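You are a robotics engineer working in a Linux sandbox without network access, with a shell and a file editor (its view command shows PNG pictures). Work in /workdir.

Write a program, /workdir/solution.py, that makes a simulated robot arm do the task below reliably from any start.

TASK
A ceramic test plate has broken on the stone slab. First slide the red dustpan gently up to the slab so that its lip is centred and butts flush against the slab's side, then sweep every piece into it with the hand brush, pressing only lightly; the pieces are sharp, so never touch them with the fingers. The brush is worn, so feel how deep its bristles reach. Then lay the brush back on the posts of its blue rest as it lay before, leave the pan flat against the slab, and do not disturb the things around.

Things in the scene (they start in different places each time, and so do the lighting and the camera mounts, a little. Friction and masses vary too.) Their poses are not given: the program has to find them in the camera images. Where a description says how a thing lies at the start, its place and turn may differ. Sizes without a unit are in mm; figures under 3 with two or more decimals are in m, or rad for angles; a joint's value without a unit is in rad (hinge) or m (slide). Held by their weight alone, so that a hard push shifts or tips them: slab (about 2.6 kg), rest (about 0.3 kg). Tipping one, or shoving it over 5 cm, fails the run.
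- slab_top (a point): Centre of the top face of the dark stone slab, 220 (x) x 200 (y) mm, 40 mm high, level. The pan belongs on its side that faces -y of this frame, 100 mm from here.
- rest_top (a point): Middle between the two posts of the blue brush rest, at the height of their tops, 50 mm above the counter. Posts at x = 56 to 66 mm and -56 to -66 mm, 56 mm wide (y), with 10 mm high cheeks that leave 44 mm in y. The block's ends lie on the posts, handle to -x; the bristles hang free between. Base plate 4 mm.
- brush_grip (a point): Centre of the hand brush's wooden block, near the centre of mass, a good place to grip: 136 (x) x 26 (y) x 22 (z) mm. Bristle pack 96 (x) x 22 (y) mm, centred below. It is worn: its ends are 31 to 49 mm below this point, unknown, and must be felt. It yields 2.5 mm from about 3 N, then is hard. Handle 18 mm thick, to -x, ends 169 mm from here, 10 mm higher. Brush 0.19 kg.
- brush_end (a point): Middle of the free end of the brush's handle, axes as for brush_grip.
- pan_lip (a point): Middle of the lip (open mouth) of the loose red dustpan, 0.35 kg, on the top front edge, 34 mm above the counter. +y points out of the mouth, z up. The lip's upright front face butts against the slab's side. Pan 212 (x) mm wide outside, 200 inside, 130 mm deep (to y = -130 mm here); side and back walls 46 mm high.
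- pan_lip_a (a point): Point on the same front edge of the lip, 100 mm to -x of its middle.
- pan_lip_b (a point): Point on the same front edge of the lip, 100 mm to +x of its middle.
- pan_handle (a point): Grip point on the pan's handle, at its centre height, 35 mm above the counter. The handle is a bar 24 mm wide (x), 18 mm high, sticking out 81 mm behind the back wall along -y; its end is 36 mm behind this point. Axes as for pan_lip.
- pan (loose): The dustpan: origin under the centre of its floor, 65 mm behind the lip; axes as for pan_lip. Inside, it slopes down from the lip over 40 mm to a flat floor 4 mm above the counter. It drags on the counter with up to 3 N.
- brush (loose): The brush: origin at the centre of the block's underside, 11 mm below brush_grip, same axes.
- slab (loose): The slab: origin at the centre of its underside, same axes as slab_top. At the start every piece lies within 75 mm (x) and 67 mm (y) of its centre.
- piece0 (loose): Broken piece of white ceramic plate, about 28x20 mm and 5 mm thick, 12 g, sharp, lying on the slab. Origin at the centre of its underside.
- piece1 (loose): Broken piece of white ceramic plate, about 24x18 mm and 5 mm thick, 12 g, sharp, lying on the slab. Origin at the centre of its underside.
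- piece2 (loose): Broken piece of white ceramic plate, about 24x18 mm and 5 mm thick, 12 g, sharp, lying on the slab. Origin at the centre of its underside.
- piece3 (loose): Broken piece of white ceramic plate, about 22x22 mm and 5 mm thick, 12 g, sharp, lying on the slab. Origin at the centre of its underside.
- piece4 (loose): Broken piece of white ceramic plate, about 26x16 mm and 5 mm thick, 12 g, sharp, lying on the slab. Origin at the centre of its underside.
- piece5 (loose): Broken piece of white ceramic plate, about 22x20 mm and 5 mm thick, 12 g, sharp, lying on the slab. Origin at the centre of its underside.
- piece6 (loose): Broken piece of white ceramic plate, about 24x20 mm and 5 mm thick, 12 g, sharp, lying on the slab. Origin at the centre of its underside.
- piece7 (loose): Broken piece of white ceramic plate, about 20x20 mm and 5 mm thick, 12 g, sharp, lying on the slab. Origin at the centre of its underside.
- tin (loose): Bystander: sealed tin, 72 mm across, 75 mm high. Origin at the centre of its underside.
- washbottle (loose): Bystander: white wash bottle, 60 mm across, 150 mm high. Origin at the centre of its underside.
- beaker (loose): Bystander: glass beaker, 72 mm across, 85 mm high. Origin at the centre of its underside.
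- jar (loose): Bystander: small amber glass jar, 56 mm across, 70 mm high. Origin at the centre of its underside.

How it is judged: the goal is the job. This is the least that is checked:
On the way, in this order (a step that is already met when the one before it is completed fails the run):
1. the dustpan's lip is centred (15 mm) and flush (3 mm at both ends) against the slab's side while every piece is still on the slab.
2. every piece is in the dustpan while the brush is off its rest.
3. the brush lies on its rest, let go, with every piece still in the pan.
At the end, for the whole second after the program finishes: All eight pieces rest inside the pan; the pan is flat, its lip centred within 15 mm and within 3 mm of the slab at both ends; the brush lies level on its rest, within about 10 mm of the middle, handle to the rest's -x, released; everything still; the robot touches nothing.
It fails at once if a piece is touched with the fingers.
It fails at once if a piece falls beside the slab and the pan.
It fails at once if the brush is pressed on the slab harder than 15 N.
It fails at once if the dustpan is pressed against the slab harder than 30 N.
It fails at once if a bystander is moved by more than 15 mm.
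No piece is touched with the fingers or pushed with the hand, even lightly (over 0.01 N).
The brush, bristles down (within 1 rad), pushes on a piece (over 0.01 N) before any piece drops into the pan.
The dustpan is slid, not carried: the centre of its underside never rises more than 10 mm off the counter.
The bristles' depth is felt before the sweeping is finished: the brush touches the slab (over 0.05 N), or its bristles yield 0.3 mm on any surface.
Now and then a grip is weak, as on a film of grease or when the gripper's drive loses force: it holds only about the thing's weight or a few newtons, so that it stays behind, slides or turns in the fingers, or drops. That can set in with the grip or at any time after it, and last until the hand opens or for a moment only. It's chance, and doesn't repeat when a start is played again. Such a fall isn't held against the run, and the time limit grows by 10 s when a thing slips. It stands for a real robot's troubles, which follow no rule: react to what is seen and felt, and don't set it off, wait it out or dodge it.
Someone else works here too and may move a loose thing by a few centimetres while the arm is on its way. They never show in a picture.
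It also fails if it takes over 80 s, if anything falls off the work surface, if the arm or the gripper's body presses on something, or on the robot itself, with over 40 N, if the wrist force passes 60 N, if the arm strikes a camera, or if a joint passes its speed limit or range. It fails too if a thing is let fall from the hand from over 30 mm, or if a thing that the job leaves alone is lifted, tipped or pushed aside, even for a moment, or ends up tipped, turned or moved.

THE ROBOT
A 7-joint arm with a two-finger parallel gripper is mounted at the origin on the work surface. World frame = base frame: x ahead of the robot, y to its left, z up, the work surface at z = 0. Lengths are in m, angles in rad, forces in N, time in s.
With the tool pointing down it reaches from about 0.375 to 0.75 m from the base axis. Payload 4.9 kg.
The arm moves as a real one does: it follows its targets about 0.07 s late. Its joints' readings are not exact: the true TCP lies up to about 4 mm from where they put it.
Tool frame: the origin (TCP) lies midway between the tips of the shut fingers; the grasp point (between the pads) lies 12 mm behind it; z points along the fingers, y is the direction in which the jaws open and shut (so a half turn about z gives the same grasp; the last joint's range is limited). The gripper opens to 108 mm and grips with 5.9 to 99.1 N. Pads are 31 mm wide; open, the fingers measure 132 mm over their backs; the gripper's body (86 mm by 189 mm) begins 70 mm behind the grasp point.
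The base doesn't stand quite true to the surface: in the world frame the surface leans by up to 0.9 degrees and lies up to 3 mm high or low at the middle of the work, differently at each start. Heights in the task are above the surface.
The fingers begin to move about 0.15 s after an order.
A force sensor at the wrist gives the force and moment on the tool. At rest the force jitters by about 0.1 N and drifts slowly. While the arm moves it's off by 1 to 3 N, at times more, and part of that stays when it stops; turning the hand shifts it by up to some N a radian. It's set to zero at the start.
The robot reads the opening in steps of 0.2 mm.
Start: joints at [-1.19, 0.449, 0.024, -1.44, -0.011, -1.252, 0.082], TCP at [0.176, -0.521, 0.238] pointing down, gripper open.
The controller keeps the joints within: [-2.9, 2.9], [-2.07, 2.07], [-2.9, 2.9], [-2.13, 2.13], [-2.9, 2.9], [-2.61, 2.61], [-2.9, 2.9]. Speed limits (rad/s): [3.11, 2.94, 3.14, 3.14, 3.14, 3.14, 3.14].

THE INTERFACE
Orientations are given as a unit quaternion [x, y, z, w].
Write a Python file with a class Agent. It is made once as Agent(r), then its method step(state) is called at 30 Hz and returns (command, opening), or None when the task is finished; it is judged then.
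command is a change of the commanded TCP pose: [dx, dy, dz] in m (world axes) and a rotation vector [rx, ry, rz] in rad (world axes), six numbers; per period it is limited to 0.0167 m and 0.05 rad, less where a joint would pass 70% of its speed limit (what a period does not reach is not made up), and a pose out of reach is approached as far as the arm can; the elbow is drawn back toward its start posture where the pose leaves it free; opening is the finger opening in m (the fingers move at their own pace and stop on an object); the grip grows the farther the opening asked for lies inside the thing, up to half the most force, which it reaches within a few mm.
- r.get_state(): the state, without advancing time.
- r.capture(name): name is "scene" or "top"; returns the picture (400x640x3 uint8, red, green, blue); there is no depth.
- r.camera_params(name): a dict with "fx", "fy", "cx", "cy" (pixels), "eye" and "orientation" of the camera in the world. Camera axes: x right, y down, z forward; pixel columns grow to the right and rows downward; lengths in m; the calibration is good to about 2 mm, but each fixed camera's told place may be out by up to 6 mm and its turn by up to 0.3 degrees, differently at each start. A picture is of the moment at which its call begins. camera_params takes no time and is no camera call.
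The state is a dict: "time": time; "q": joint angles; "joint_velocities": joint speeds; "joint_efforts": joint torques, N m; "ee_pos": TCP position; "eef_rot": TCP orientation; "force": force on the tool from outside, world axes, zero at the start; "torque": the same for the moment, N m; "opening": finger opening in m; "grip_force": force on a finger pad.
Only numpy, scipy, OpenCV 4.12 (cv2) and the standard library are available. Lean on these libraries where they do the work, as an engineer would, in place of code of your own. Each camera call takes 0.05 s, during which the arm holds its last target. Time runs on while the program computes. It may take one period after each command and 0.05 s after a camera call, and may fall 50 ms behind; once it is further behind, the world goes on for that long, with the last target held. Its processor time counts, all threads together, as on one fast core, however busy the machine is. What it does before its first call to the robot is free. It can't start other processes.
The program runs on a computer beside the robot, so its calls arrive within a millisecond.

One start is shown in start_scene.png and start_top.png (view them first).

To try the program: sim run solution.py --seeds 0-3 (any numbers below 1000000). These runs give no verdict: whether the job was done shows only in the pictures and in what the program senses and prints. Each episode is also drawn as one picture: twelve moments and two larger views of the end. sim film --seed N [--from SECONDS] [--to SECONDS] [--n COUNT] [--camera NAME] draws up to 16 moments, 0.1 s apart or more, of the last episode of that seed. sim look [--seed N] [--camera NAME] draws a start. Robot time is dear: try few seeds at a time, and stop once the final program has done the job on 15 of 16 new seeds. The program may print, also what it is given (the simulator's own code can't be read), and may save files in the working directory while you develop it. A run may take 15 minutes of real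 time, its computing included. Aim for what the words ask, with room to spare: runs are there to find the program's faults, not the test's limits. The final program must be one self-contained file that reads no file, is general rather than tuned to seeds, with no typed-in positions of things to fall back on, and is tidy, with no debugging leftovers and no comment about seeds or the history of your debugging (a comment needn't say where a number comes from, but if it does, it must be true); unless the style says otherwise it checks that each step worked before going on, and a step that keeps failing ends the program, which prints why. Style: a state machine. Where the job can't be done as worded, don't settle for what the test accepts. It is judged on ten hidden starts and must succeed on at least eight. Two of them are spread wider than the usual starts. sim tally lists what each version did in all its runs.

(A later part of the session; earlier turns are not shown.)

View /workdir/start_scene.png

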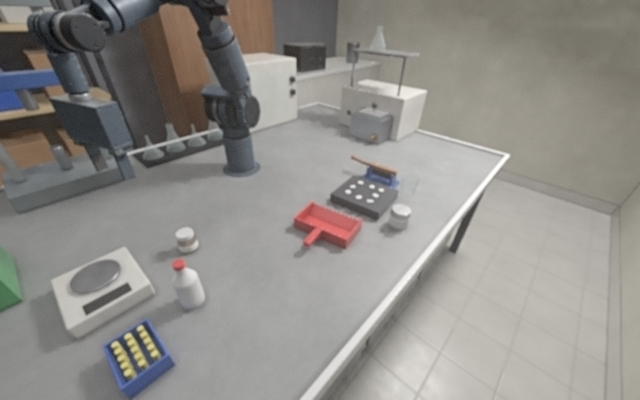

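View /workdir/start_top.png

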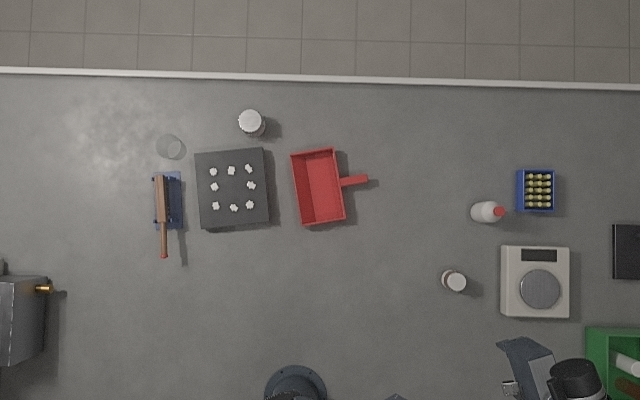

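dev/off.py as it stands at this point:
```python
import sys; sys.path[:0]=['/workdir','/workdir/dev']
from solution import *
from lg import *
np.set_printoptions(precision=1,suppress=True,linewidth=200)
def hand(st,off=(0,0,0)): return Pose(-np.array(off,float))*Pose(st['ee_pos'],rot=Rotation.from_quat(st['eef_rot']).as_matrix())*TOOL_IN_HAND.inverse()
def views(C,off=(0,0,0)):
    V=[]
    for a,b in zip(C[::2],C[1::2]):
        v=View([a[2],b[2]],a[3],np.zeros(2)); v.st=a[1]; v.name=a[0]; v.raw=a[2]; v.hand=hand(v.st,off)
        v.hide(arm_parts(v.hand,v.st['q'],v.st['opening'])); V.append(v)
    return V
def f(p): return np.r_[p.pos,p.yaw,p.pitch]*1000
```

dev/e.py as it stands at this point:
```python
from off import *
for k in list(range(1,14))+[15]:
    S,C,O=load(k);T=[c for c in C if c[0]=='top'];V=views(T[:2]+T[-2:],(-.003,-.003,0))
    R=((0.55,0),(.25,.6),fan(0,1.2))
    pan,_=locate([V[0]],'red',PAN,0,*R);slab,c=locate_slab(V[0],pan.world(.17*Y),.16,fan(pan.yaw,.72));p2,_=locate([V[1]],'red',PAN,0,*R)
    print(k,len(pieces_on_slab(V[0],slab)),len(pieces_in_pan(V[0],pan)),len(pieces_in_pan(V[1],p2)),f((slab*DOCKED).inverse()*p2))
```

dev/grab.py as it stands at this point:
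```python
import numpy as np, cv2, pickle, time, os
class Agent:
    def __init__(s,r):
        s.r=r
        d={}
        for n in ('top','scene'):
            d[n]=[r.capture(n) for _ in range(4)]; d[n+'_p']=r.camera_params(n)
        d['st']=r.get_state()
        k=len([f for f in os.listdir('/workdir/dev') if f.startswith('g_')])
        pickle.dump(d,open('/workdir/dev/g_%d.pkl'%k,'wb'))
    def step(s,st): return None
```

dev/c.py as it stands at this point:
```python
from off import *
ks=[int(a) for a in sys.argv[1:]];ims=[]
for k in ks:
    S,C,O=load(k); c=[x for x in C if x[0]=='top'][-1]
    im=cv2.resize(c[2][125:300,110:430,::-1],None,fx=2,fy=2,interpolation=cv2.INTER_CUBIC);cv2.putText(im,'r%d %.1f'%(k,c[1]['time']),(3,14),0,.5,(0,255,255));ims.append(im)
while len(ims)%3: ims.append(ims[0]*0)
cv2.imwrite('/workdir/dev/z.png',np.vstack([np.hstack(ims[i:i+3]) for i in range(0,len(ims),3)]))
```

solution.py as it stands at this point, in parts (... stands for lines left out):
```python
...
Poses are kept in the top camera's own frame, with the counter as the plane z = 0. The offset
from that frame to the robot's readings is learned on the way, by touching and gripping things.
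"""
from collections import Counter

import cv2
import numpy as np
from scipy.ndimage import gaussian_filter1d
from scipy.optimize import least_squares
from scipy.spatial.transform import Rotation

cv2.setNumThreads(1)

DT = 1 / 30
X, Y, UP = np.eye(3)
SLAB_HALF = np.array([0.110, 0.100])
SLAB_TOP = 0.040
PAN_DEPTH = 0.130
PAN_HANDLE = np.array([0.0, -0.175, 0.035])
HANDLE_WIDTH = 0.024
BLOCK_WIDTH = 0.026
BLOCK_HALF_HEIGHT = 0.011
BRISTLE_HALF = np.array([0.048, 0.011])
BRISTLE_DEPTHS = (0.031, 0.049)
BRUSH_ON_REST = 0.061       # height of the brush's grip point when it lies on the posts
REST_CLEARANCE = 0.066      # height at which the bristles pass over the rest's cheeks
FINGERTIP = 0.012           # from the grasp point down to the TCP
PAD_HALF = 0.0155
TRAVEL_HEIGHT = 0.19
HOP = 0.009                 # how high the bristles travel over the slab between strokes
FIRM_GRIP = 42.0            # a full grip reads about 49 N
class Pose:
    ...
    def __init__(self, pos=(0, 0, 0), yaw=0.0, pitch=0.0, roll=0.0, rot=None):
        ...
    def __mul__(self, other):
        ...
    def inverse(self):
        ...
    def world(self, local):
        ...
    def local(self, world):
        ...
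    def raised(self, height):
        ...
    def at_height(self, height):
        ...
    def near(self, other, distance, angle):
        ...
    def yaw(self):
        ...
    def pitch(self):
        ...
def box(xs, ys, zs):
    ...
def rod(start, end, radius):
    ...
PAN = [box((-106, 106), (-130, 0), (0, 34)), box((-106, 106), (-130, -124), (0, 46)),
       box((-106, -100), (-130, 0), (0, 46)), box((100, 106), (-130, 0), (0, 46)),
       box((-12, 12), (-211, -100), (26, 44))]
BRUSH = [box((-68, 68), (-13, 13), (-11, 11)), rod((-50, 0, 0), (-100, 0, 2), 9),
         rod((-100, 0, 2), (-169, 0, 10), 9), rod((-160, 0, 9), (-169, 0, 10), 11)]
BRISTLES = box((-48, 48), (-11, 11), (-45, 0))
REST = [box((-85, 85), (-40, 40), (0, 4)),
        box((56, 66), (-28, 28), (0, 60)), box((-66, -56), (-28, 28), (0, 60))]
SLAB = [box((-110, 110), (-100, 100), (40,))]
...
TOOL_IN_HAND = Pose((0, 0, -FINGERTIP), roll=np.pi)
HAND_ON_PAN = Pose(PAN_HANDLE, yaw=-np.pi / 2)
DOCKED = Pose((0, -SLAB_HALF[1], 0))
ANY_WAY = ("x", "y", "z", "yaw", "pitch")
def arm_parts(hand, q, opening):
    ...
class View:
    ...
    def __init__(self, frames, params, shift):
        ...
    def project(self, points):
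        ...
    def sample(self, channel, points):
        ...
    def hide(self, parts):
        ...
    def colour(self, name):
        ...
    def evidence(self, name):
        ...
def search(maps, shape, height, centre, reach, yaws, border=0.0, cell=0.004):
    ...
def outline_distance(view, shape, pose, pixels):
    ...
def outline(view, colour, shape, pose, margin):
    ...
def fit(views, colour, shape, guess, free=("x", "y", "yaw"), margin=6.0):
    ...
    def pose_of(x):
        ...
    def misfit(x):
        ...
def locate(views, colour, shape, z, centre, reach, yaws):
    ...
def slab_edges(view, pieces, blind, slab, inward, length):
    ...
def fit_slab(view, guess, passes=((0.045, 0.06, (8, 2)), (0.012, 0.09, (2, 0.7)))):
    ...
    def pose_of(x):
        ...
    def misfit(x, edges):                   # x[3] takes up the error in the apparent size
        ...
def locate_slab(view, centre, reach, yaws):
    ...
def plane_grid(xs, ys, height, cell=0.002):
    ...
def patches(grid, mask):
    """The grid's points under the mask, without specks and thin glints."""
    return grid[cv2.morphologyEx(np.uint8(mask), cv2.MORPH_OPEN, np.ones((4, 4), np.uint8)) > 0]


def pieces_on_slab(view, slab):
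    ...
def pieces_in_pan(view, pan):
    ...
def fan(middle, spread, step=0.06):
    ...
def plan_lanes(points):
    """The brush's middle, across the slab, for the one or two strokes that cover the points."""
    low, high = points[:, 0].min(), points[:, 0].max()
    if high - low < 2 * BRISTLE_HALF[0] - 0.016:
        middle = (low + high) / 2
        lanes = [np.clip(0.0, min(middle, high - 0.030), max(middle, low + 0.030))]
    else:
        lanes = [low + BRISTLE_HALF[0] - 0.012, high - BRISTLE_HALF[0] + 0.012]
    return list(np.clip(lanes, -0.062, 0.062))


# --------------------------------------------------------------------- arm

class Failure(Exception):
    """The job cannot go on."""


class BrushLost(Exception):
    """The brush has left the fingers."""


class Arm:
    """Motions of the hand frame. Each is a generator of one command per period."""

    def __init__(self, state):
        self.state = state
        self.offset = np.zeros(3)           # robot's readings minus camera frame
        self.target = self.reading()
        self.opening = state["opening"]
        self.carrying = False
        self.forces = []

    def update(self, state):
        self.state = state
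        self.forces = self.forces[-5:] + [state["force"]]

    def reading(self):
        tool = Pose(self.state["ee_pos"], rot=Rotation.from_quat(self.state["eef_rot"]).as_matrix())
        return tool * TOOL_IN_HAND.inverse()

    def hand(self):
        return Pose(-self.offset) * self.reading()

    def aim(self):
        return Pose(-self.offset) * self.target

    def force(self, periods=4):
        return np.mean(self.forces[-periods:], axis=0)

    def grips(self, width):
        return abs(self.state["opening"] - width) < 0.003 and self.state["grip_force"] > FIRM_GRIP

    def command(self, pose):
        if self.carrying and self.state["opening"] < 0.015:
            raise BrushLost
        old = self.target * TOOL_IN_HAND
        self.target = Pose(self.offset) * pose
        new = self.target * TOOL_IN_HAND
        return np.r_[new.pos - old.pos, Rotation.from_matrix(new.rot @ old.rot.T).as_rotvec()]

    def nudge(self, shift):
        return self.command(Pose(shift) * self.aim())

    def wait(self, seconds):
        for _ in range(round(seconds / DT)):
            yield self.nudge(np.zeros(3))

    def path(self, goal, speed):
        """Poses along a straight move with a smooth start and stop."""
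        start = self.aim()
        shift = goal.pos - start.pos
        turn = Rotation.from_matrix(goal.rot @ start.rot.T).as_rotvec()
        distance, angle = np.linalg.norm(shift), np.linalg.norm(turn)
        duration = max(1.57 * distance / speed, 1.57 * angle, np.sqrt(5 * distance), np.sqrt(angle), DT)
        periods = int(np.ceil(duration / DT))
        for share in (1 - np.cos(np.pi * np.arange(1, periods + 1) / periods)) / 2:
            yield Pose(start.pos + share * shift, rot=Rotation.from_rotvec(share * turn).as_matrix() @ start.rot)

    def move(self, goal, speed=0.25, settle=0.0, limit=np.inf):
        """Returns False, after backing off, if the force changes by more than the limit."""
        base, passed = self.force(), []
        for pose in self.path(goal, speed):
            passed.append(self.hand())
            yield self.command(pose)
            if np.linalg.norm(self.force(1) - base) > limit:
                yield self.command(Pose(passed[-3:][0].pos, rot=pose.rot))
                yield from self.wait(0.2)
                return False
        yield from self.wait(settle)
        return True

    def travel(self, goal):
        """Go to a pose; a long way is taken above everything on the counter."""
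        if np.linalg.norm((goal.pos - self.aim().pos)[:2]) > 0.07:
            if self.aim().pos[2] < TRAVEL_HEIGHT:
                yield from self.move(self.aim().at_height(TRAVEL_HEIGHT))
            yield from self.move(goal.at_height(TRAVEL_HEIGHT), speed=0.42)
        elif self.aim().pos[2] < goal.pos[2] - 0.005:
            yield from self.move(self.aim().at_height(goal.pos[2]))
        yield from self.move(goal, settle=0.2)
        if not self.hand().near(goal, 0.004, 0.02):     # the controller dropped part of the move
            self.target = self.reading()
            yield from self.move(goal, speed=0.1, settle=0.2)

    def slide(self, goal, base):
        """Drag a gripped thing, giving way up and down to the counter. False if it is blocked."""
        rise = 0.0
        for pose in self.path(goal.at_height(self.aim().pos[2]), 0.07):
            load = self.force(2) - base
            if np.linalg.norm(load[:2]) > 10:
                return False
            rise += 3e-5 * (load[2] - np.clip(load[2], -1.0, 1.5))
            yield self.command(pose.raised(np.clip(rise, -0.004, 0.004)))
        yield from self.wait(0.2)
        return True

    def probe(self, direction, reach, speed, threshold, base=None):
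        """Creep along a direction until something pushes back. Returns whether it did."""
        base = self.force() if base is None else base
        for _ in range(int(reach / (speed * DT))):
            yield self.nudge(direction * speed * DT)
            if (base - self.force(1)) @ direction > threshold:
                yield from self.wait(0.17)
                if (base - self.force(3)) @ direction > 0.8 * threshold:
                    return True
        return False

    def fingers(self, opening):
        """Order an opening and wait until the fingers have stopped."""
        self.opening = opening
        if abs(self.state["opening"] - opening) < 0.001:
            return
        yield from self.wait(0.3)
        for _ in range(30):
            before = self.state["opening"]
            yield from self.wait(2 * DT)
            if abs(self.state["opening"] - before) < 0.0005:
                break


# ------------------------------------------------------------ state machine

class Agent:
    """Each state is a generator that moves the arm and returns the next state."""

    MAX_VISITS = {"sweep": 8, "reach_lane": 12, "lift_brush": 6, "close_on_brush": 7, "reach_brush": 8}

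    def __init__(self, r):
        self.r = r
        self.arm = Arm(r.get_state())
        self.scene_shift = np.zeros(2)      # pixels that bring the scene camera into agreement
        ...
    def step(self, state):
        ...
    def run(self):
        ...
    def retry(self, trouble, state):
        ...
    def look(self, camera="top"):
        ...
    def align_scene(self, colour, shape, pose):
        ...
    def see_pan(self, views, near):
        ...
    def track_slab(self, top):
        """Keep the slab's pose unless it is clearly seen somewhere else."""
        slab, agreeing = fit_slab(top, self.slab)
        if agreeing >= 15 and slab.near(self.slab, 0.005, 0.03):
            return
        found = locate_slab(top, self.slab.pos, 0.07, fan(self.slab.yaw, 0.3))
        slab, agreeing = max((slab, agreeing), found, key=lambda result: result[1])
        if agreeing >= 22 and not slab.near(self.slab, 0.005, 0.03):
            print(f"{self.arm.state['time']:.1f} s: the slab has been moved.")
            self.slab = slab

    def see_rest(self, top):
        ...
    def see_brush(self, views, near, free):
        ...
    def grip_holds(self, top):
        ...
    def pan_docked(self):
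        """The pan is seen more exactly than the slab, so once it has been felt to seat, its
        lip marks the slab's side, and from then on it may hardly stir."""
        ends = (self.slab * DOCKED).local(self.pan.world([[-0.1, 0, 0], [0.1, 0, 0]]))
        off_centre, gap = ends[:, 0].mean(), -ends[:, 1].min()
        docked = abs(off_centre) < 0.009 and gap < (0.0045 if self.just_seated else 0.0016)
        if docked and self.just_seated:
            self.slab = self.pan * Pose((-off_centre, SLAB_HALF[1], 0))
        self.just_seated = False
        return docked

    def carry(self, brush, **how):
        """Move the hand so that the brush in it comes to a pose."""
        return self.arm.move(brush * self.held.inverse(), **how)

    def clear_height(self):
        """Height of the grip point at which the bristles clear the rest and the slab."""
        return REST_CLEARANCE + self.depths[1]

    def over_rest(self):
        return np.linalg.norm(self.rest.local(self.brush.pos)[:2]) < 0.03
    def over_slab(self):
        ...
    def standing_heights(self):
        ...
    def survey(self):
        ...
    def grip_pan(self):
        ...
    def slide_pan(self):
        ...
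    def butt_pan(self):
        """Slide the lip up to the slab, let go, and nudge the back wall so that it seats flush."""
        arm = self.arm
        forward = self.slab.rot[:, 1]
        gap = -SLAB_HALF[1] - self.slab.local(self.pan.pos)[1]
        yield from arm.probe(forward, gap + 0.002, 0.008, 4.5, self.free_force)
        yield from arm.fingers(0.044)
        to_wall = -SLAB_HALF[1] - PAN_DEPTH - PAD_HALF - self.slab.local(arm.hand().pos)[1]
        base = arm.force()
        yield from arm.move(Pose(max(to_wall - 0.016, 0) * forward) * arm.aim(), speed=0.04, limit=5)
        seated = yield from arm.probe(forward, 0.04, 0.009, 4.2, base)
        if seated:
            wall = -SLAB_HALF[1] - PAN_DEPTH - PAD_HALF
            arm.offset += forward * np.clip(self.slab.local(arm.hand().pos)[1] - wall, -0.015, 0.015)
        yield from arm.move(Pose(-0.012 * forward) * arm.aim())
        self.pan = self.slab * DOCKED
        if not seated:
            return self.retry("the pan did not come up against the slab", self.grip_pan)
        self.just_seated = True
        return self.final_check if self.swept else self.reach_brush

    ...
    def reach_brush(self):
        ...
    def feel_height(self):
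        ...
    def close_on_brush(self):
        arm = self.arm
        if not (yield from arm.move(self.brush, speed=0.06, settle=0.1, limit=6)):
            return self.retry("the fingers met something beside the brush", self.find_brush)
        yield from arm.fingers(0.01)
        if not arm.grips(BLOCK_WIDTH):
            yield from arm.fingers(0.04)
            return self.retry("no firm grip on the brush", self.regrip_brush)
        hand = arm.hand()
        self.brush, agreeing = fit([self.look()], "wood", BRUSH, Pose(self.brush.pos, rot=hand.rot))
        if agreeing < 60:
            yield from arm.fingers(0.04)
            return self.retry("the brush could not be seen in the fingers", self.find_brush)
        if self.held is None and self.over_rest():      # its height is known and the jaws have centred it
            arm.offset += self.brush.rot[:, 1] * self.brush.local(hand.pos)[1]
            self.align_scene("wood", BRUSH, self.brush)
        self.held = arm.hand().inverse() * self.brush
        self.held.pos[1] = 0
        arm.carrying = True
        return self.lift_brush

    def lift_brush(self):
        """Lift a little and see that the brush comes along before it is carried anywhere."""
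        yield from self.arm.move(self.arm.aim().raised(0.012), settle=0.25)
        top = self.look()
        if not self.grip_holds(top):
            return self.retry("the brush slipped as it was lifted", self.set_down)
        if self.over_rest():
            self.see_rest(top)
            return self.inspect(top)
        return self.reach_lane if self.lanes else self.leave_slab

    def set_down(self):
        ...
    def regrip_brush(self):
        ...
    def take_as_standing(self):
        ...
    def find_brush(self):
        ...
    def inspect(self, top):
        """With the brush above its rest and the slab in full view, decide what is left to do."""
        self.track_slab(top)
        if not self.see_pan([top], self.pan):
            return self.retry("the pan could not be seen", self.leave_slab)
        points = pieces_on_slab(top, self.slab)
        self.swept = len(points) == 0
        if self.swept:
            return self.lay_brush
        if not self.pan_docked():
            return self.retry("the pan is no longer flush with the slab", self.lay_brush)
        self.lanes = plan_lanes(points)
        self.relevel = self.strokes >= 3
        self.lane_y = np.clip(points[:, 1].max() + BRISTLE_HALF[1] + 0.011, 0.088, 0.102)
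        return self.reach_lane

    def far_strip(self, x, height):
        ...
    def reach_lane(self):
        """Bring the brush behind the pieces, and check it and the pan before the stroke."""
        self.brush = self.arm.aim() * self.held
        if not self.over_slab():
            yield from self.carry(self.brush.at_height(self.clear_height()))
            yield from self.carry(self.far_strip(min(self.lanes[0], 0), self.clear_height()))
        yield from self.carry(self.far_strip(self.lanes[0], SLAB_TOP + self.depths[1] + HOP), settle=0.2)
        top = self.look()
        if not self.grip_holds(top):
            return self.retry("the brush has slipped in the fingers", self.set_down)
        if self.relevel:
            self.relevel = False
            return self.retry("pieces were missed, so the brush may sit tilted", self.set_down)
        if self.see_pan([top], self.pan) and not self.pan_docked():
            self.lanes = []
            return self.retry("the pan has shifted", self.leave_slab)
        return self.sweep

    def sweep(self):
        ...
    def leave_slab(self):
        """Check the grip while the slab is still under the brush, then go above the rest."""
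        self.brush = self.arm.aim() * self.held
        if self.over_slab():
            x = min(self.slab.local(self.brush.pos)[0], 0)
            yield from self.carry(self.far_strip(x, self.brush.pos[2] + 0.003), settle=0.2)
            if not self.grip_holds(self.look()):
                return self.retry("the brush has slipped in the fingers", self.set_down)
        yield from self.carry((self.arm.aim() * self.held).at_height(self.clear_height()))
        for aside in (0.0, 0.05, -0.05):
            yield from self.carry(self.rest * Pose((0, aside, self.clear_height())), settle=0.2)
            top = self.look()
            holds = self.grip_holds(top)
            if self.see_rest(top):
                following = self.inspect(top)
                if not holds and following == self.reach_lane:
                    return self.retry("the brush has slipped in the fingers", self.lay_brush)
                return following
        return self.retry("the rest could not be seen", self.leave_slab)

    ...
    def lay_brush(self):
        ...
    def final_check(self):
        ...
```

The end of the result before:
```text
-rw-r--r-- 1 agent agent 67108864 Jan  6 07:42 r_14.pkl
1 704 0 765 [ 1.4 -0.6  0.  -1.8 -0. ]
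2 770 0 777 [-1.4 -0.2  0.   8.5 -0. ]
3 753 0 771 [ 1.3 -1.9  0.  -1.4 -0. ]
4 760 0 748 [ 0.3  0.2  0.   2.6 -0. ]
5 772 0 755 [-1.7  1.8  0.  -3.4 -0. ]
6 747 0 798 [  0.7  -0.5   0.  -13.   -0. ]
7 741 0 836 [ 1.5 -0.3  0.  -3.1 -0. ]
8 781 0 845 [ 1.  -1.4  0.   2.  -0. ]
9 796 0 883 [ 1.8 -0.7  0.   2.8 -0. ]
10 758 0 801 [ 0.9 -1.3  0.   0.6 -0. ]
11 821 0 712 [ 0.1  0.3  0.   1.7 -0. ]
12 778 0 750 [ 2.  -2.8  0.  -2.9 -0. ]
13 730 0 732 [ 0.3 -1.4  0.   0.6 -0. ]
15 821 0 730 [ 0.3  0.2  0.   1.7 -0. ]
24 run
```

```bash
cd /workdir; sed -i 's/(0.0045 if self.just_seated/(0.0055 if self.just_seated/; s/slab.near(self.slab, 0.005, 0.03)/slab.near(self.slab, 0.007, 0.04)/' solution.py; cd dev; cat > b2.py <<'E'
from off import *
ims=[]
for k in range(12,36):
    d=pickle.load(open('/workdir/dev/g_%d.pkl'%k,'rb'));o=[]
    for fr in (slice(0,2),slice(2,4)):
        t=View(d['top'][fr],d['top_p'],0);s=View(d['scene'][fr],d['scene_p'],0)
        for v in (t,s): v.hide(arm_parts(hand(d['st']),d['st']['q'],0.108))
        R=((0.55,0),(.25,.6),fan(0,1.2))
        pan,n=locate([t],'red',PAN,0,*R);br,nb=locate([t],'wood',BRUSH,.061,*R);slab,c=locate_slab(t,pan.world(.17*Y),.16,fan(pan.yaw,.72))
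        o.append((f(slab),c))
    _,m=fit([s],'red',PAN,pan,('x','z'));P=pieces_on_slab(t,slab)
    print(k,f(slab)[[0,1,3]],c,o[0][1],(o[1][0]-o[0][0])[[0,1,3]],f(pan)[[0,1,3]],n,m,f(br)[[0,1,3]],nb,len(P),P.min(0)[:2]*1000,P.max(0)[:2]*1000)
    o=np.array([120,100]);K=1.25;im=cv2.resize(d['top'][0][100:310,120:504,::-1],None,fx=K,fy=K,interpolation=cv2.INTER_CUBIC)
    for sh,p in ((PAN,pan),(SLAB,slab),(BRUSH,br)):
        for q in sh: cv2.polylines(im,[cv2.convexHull(np.int32(((t.project(p.world(q))-o+.5)*K-.5)*16))],True,(0,255,0),1,16,4)
    cv2.putText(im,str(k),(3,14),0,.5,(0,255,255));ims.append(im)
cv2.imwrite('/workdir/dev/z.png',np.vstack([np.hstack(ims[i:i+4]) for i in range(0,24,4)]))
E
OMP_NUM_THREADS=1 python3 b2.py
```

View /workdir/dev/z.png

```text
12 [572.9 188.3  45.7] 37 38 [0.  0.1 0. ] [570.   35.7 -29.3] 297 225 [589.5 400.4  74.8] 201 823 [-62. -64.] [68. 58.]
13 [517.3 175.  143.7] 35 35 [-0.1  0.   0.7] [557.7  -7.1 227.5] 330 230 [573.1 370.7  47.3] 209 782 [-68. -64.] [66. 62.]
14 [ 608.4   89.9 -187.7] 37 36 [-0.2  0.   1.2] [593.3 -78.   24.4] 293 224 [471.7 348.1 -59.5] 213 730 [-64. -64.] [68. 58.]
15 [578.3 128.6 -77.1] 34 35 [ 0.1 -0.  -2.6] [572.  -42.  -44.8] 284 242 [562.4 429.7  -3.7] 201 749 [-66. -64.] [64. 58.]
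16 [ 618.5   53.1 -147.2] 38 38 [-0.  -0.   0.7] [ 589.5 -104.  -191.7] 333 261 [506.6 423.2   8.6] 211 775 [-62. -64.] [62. 60.]
17 [588.9  65.6   4.5] 34 34 [ 0.  -0.2  1.8] [ 580.1 -117.2   20.7] 300 279 [620.8 288.9  75.7] 219 734 [-60. -64.] [60. 58.]
18 [490.8 -33.   90. ] 39 39 [-0.1 -0.   1. ] [ 490.7 -223.7  340.9] 355 230 [605.4 323.1 -45.2] 200 733 [-64. -62.] [68. 60.]
19 [560.7   5.3 -13.9] 38 39 [-0.  -0.3  0.6] [ 595.8 -181.3 -174.2] 316 232 [ 513.7  281.6 -164.8] 225 768 [-68. -58.] [62. 58.]
20 [621.9 169.8 -64.9] 38 38 [-0.   0.1 -0.9] [615.4 -12.5 -65.7] 300 193 [577.5 372.5  39.3] 199 795 [-68. -64.] [62. 58.]
21 [614.9 121.5 -60.2] 30 28 [ 1.5 -1.7 -4.4] [573.1 -64.4 136.6] 320 266 [644.3 306.4  -1. ] 195 756 [-66. -64.] [66. 58.]
22 [563.5 -12.8   3.4] 33 35 [-0.1  0.1 -2. ] [ 542.3 -169.5  104.3] 314 288 [541.2 276.  -52.4] 210 801 [-60. -56.] [72. 58.]
23 [602.3  92.8  61.1] 39 39 [-0.  -0.1 -0.5] [614.1 -95.9 294.6] 349 231 [542.2 269.5  99. ] 207 824 [-64. -60.] [70. 62.]
24 [ 608.5  113.2 -190.2] 33 32 [-0.2  0.   3. ] [ 557.8  -51.5 -311.7] 355 226 [487.8 405.7 103.3] 212 758 [ -56. -106.] [106.  62.]
25 [509.5 -48.5  41. ] 36 36 [ 0.   0.1 -1.9] [ 522.8 -200.7 -123.2] 303 256 [537.  281.5  53.1] 209 745 [-56. -64.] [66. 60.]
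26 [510.5  57.7  88.2] 30 32 [-0.   0.   2.5] [ 529.6 -106.1   89.4] 310 229 [ 516.5  347.4 -105.6] 218 755 [-68. -66.] [62. 60.]
27 [576.7  15.5 128.6] 32 31 [-0.2 -0.1 -1.9] [ 575.3 -172.7   83.2] 313 249 [547.2 308.5 -75.7] 215 757 [-60. -64.] [68. 62.]
28 [536.6 152.5 -62.4] 35 35 [ 0.1 -0.   0.6] [ 529.2  -25.4 -116.4] 308 235 [557.2 401.6 -36.6] 214 778 [-64. -66.] [68. 60.]
29 [485.2 112.7 174.6] 34 34 [-0.   0.1  1. ] [514.2 -52.1 202.7] 343 218 [ 574.3  367.8 -116.6] 211 713 [-60. -64.] [70. 56.]
30 [ 625.3   55.6 -113.7] 33 32 [0.  0.2 0.5] [ 590.4 -131.8  101.3] 320 281 [554.  419.2  98.6] 213 802 [-68. -62.] [68. 60.]
31 [ 512.8  120.2 -142.3] 32 33 [ 0.2 -0.3  3.7] [ 515.4  -74.2 -386.5] 372 213 [480.1 371.  103.6] 214 789 [-64. -64.] [66. 58.]
32 [563.9  93.3  63.9] 40 40 [-0.   0.   0.1] [583.2 -72.6  -0.4] 279 251 [490.1 333.1 -16.7] 206 796 [-64. -60.] [70. 56.]
33 [511.8 136.   34.3] 36 37 [-0.1  0.  -0.6] [525.5 -23.1 -27.5] 290 234 [542.6 373.2  62.8] 209 759 [-64. -62.] [66. 58.]
34 [ 552.3   13.2 -115.9] 40 40 [-0.  -0.1  1.1] [ 564.1 -162.4 -335.1] 350 247 [566.8 342.   41.6] 210 715 [-60. -60.] [66. 54.]
35 [ 562.2   73.3 -127.1] 37 36 [ 0.   0.  -1.4] [ 529.6  -83.2 -236.6] 337 246 [580.3 266.9 -58.2] 216 751 [-66. -64.] [68. 58.]
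```

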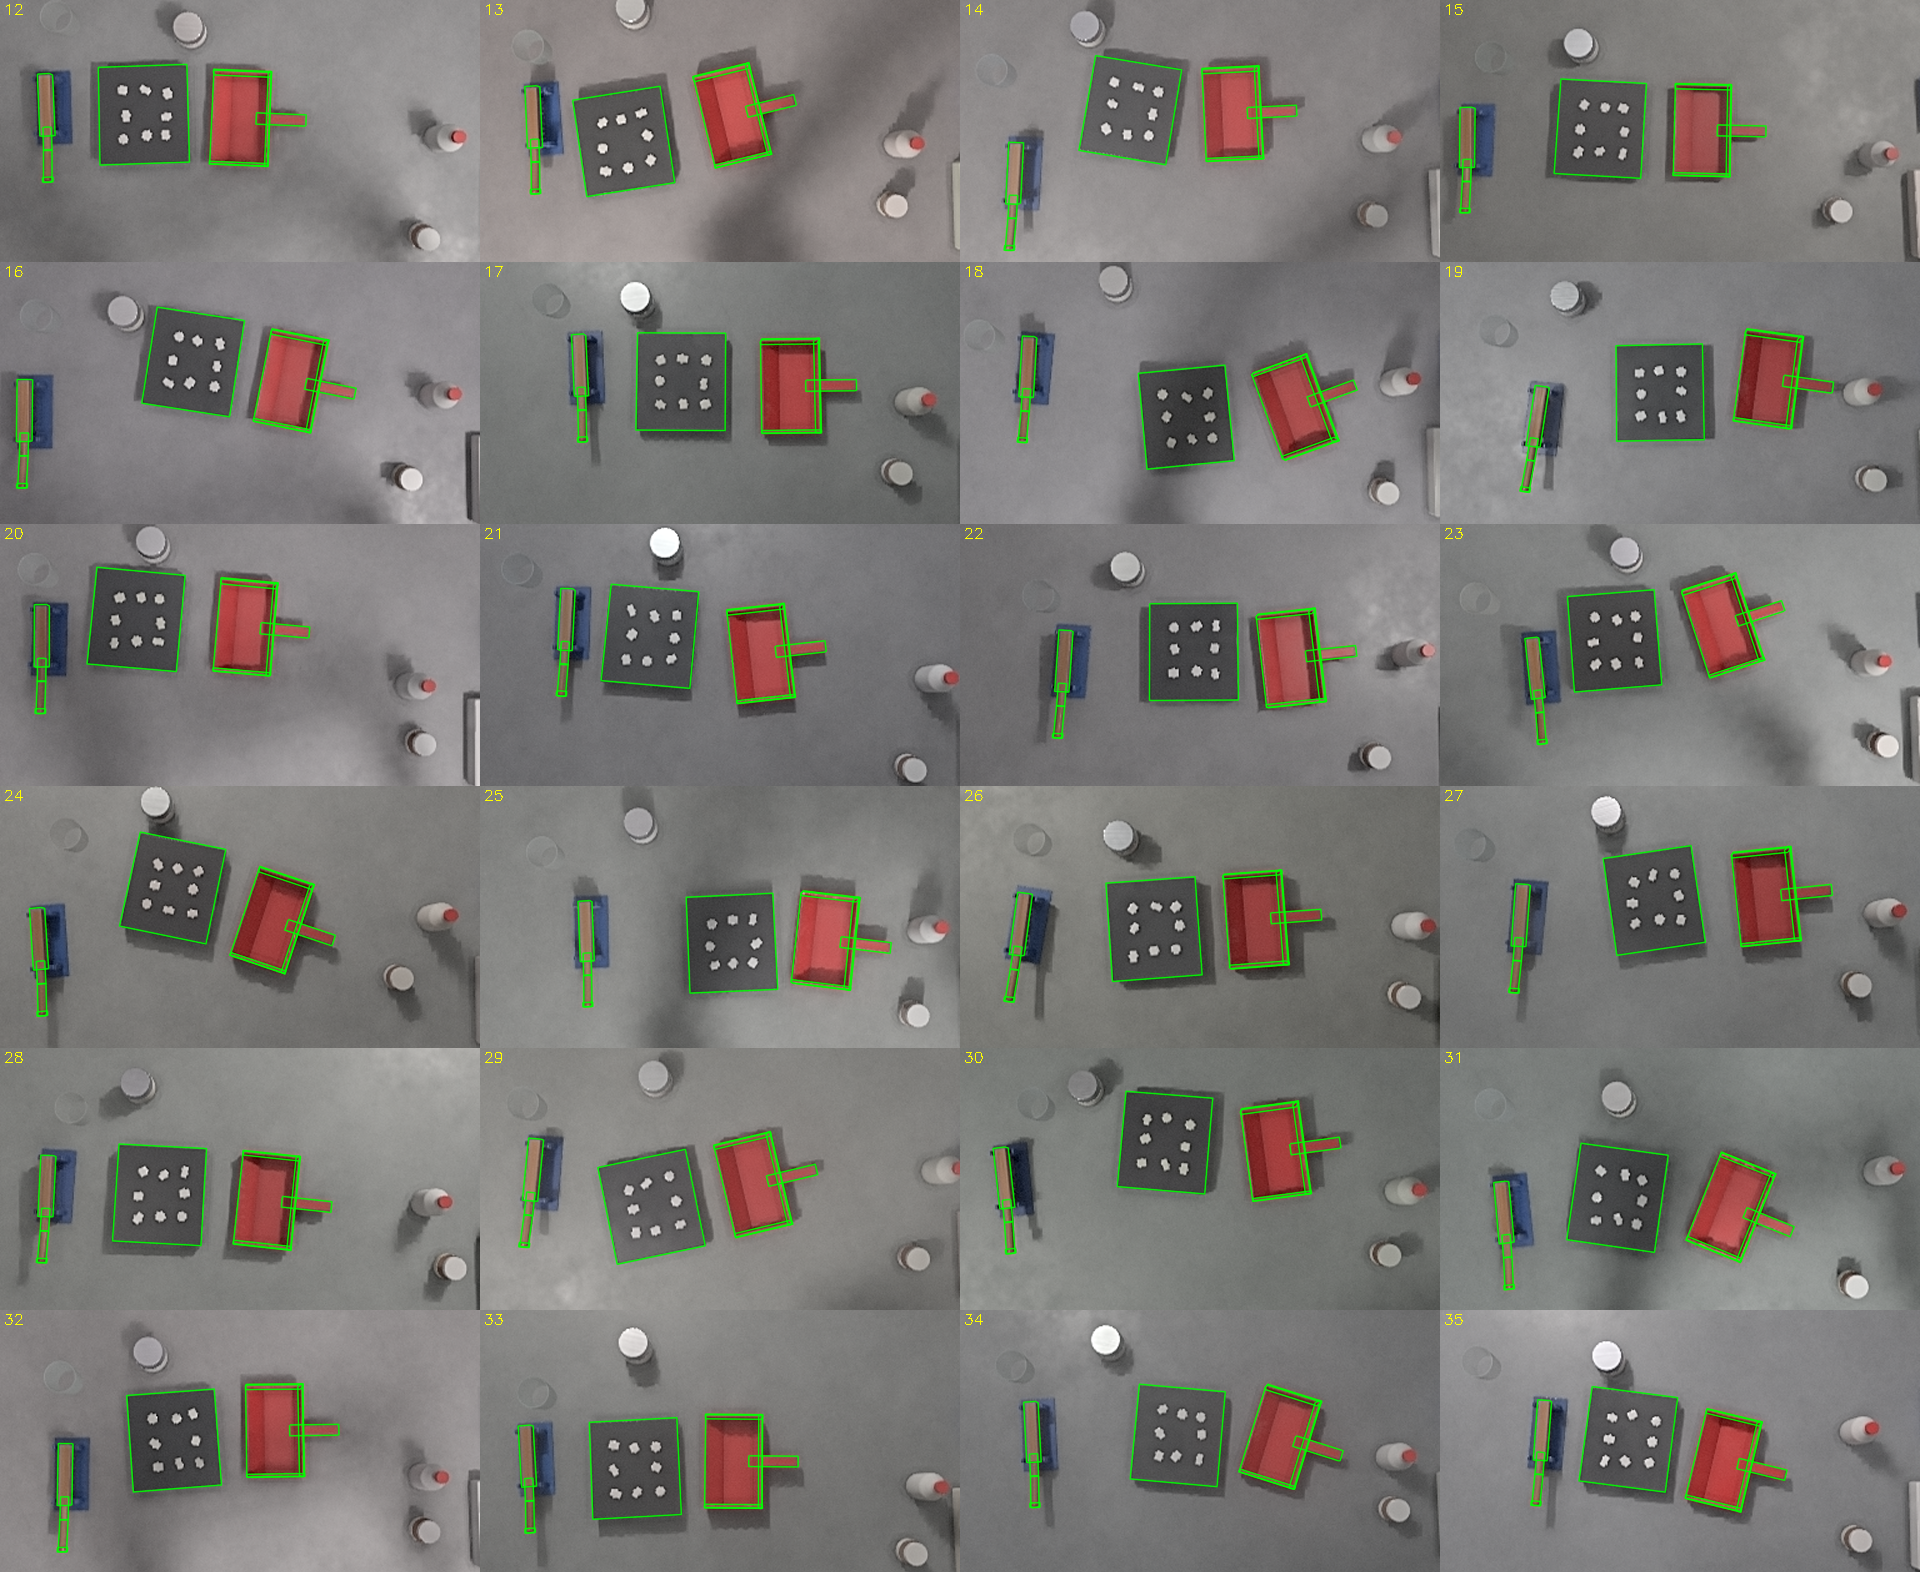

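```bash
cd /workdir; python3 - <<'E'
s=open('solution.py').read()
def rep(a,b):
    global s
    assert s.count(a)==1,(s.count(a),a)
    s=s.replace(a,b)
rep('''    return grid[cv2.morphologyEx(np.uint8(mask), cv2.MORPH_OPEN, np.ones((4, 4), np.uint8)) > 0]''','''    return grid[binary_opening(mask, np.ones((5, 5)))]''')
rep("import gaussian_filter1d","import binary_opening, gaussian_filter1d")
rep('''    def path(self, goal, speed):
        """Poses along a straight move with a smooth start and stop."""''','''    def path(self, goal, speed, bow=0.0):
        """Poses along a move with a smooth start and stop, bowed aside by a vector halfway."""''')
rep('''            yield Pose(start.pos + share * shift, rot=Rotation.from_rotvec(share * turn).as_matrix() @ start.rot)''','''            yield Pose(start.pos + share * shift + bow * np.sin(np.pi * share),
                       rot=Rotation.from_rotvec(share * turn).as_matrix() @ start.rot)''')
rep("settle=0.0, limit=np.inf):","settle=0.0, limit=np.inf, bow=0.0):")
rep("for pose in self.path(goal, speed):","for pose in self.path(goal, speed, bow):")
rep('''    def clear_height''','''    def cross(self, brush):
        """Carry the brush between the rest and the slab. The way bows toward the robot, because
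        the bristles pass lower than the tops of the things that stand beyond."""
        way = np.linalg.norm((brush.pos - self.brush.pos)[:2])
        return self.carry(brush, bow=-min(0.2 * way, 0.05) * X)

    def clear_height''')
rep("yield from self.carry(self.far_strip(min(self.lanes[0], 0), self.clear_height()))","yield from self.cross(self.far_strip(min(self.lanes[0], 0), self.clear_height()))")
rep('''            yield from self.carry(self.rest * Pose((0, aside, self.clear_height())), settle=0.2)
''','''            yield from self.cross(self.rest * Pose((0, aside, self.clear_height())))
            yield from self.arm.wait(0.2)
''')
open('solution.py','w').write(s)
E
cd dev; python3 e.py | awk '{printf "%s/%s ",$2,$4}'; OMP_NUM_THREADS=1 python3 b2.py | sed -n 13p; cd ..
mk(){ cat solution.py dev/logwrap.py dev/fault.py > dev/f$1.py; cat >> dev/f$1.py; }
mk B <<'E'
FAULTS=[('lay_brush',1,0.1,99,0.027)]
def HOOK(s,n,k):
    if n=='lift_brush' and k==1: s.lanes=s.lanes[:1]
E
mk C <<'E'
FAULTS=[('leave_slab',1,1.5,0.3,0.027),('reach_lane',1,0.0,0.0,0.01)]
def HOOK(s,n,k): pass
E
mk D <<'E'
FAULTS=[('reach_lane',1,1.6,0.5,0.0257)]
def HOOK(s,n,k):
    if n=='reach_brush' and k==2: s._keep=s.brush; s._shift=True
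_mv=Arm.move
def _move(self,goal,**kw):
    if kw.get('limit')==6 and abs(goal.pos[2]-0.061)<1e-6 and not getattr(self,'_did',0):
        self._did=1; goal=goal*Pose((0.05,0,0))
    return _mv(self,goal,**kw)
Arm.move=_move
E
(sim run dev/fB.py --seeds 14 > dev/oB.txt; sim run dev/fC.py --seeds 107 > dev/oC.txt; sim run dev/fD.py --seeds 104 > dev/oD.txt) 2>&1; cat dev/o[BCD].txt
```

```text
656/737 758/745 717/755 728/708 728/751 707/778 705/804 757/825 768/855 722/785 781/696 730/718 698/704 781/690 24 [ 608.5  113.2 -190.2] 33 32 [-0.2  0.   3. ] [ 557.8  -51.5 -311.7] 355 226 [487.8 405.7 103.3] 212 712 [-58. -66.] [58. 58.]
seed 14: ran (52.57 s, 2.03 s of it while the program computed)
  peaks (forces smoothed over 0.04 s; joint_speed as a share of its limit): {'wrist_N': 8.1, 'joint_speed': 0.25}
  printed:
    log r_16
      0.0 survey r1:334 w1:225 s:28 r1:267  pan[609.  -92.3 255.1] slab[582.7  74.5 145.2] br[ 481.1  358.  -123.2]
      5.9 grip_pan r2:304 s:28  
      7.8 slide_pan r2:257 s:26 r2:257 s:20  
      12.1 butt_pan   off[-2.5 -6.6  0. ]
      16.8 reach_brush w1:155 s:19 r1:308 dock[-1.9  0.3  0.7] 
      19.8 feel_height   
      20.6 reach_brush w1:152 s:19 r1:309 dock[-1.8  0.  -0.3] 
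      22.6 close_on_brush w1:140 w1:55  off[-2.5 -7.  -3.6] held[ 0.9  0.  -0.5  4.1 -0. ]
      23.3 lift_brush w2:191 b1:99 s:18 r1:308 held[-0.8  0.  -2.   0.  13.6] dock[-1.9  0.  -0. ] lanes[-32.  30.]
      26.0 reach_lane w2:222 r1:308 held[  0.8   1.    4.    0.  -10.6] dock[-1.9  0.  -0.1] 
      32.4 sweep   depth 46.4
      34.8 leave_slab w2:219 w2:193 b1:98 s:23 r1:309 held[1.3 1.  1.9 0.  0.8] held[-1.2 -0.  -1.8  0.  11.8] dock[-1.9 -0.   0.2] 
      37.3 reach_lane w2:210 r1:311 held[-0.6  0.9  3.7  0.  -6.2] dock[-1.9 -0.   0.5] 
      43.6 sweep   depth 46.6
      46.3 leave_slab w2:236 w2:190 b1:93 s:23 r1:309 held[1.1 1.1 0.8 0.  3.2] held[-1.   0.  -1.4 -0.  15.3] 
      ## loose at 46.7
      50.0 lay_brush   
      50.9 final_check w2:262 s:22 r1:309 b1:105 dock[-1.8 -0.   0.2] lying[ 0.3 -0.7  0.  -3.9 -0. ]
    Done after 50.9 s.
seed 14 drawn, picture: /workdir/pics/film_54_14.png
1 run
seed 107: ran (47.24 s, 1.44 s of it while the program computed)
  peaks (forces smoothed over 0.04 s; joint_speed as a share of its limit): {'wrist_N': 6.53, 'joint_speed': 0.34}
  printed:
    log r_17
      0.0 survey r1:355 w1:206 s:39 r1:231  pan[ 490.7 -223.7  341. ] slab[491.  -33.   89.8] br[605.8 323.1 -45.5]
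      5.2 grip_pan r2:343 s:36  
      7.5 slide_pan r2:318 s:34 r2:279 s:23  
      13.2 butt_pan   off[-4.2  5.3  0. ]
      18.2 reach_brush w1:133 s:28 r1:309 dock[ 0.9 -0.6  0. ] 
      21.0 feel_height   
      22.0 reach_brush w1:133 s:28 r1:308 dock[ 1.   0.  -0.2] 
      23.9 close_on_brush w1:128 w1:92  off[-4.2  5.3 -3. ] held[ 0.   0.  -0.5  3.2 -0. ]
      24.6 lift_brush w2:203 b1:82 s:26 r1:308 held[ 0.  -0.  -3.1 -0.  28.4] dock[ 0.9 -0.   0.1] lanes[-30.  30.]
      ## loose at 24.6
      27.9 reach_lane w2:175 r1:302 held[ 0.1  1.8 -1.1 -0.  12.2] dock[ 1.4  0.3 -0.8] 
      34.4 sweep   depth 45.9
      35.2 reach_lane w2:169 r1:303 held[ 1.6  1.4 -0.9  0.   9.2] dock[ 1.2  0.2 -0.7] 
      41.4 sweep   depth 45.6
      ## loose at 42.9
    43.5 s: the brush fell out of the fingers; going to find_brush.
    Stopped at 45.4 s: the brush has fallen on its side, where the jaws cannot take it bristles down.
seed 107 drawn, picture: /workdir/pics/film_55_107.png
1 run
seed 104: ran (72.9 s, 3.97 s of it while the program computed)
  peaks (forces smoothed over 0.04 s; joint_speed as a share of its limit): {'wrist_N': 10.53, 'joint_speed': 0.39}
  printed:
    log r_18
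      0.0 survey r1:334 w1:218 s:37 r1:262  pan[ 589.5 -104.  -191.8] slab[ 618.4   53.  -147.3] br[506.2 423.2   8.6]
      5.4 grip_pan r2:347 s:36  
      7.1 slide_pan r2:346 s:38 r2:319 s:28  
      11.6 butt_pan   off[ 2.1 -4.6  0. ]
      16.9 reach_brush w1:153 s:29 r1:322 dock[-0.1 -0.4  0. ] 
      19.1 feel_height   
      20.0 reach_brush w1:153 s:29 r1:323 dock[-0.1  0.   0. ] 
    22.8 s: no firm grip on the brush; going to regrip_brush.
      22.8 close_on_brush   off[ 2.1 -4.6  2.5] heldNone
      22.9 regrip_brush w2:228  
    23.6 s: the fingers met something beside the brush; going to find_brush.
      23.6 close_on_brush   off[ 2.1 -4.6  2.5] heldNone
      26.8 find_brush w2:336  
      28.5 close_on_brush w1:137 w1:90  off[ 2.3 -5.6  2.5] held[ 0.2  0.  -0.4 -8.5  0. ]
      29.3 lift_brush w2:238 b1:79 s:28 r1:322 held[-0.6  0.  -2.2 -0.  18.1] dock[-0.1  0.   0.2] lanes[-28.  24.]
      ## loose at 30.9
    32.5 s: the brush has slipped in the fingers; going to set_down.
      32.5 reach_lane w2:207 held[ 2.6 -1.8  0.6 -0.  -1.7] 
      35.4 set_down   
      35.5 regrip_brush w2:214  
      36.4 close_on_brush w1:127  off[ 2.3 -5.6  2.5] held[-0.2  0.  -0.5 -4.5 -0. ]
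      37.0 lift_brush w2:212 held[ 0.2 -0.9 -0.7 -0.   6.8] lanes[-28.  24.]
      37.7 reach_lane w2:197 r1:322 held[ 0.2 -1.1  0.3 -0.   2.4] dock[ 0.   0.1 -0.3] 
    42.9 s: the grip gave way during the stroke; going to set_down.
      42.9 sweep   depth 38.8
      43.7 set_down   
    43.8 s: the brush is not standing between the fingers; going to find_brush.
      43.8 regrip_brush w2:74 w2:74 w2:75 w2:79 w2:56 w2:57  
      50.7 find_brush w2:300  
    52.9 s: the brush could not be seen in the fingers; going to find_brush.
      52.9 close_on_brush w1:42  off[ 2.3 -5.6  2.5] held[-0.2  0.  -0.5 -4.5 -0. ]
      59.1 find_brush w2:306  
      60.8 close_on_brush w1:62  off[ 2.3 -5.6  2.5] held[-1.6  0.  -0.  53.2  0. ]
    61.5 s: the brush slipped as it was lifted; going to set_down.
      61.5 lift_brush w2:114 w2:113 w2:108 w2:111 w2:78 w2:97 held[-0.1  5.  -7.2 -0.  58.2] lanes[-28.  24.]
      63.4 set_down   
      63.5 regrip_brush w2:90 w2:90 w2:73 w2:88 w2:51 w2:86  
    65.4 s: the brush could not be seen in the fingers; going to find_brush.
      65.4 close_on_brush w1:32  off[ 2.3 -5.6  2.5] held[-2.   0.  -7.2 53.2 -0. ]
      71.6 find_brush w2:311  
    Stopped at 71.6 s: close_on_brush keeps failing: the brush could not be seen in the fingers.
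seed 104 drawn, picture: /workdir/pics/film_56_104.png
1 run
```

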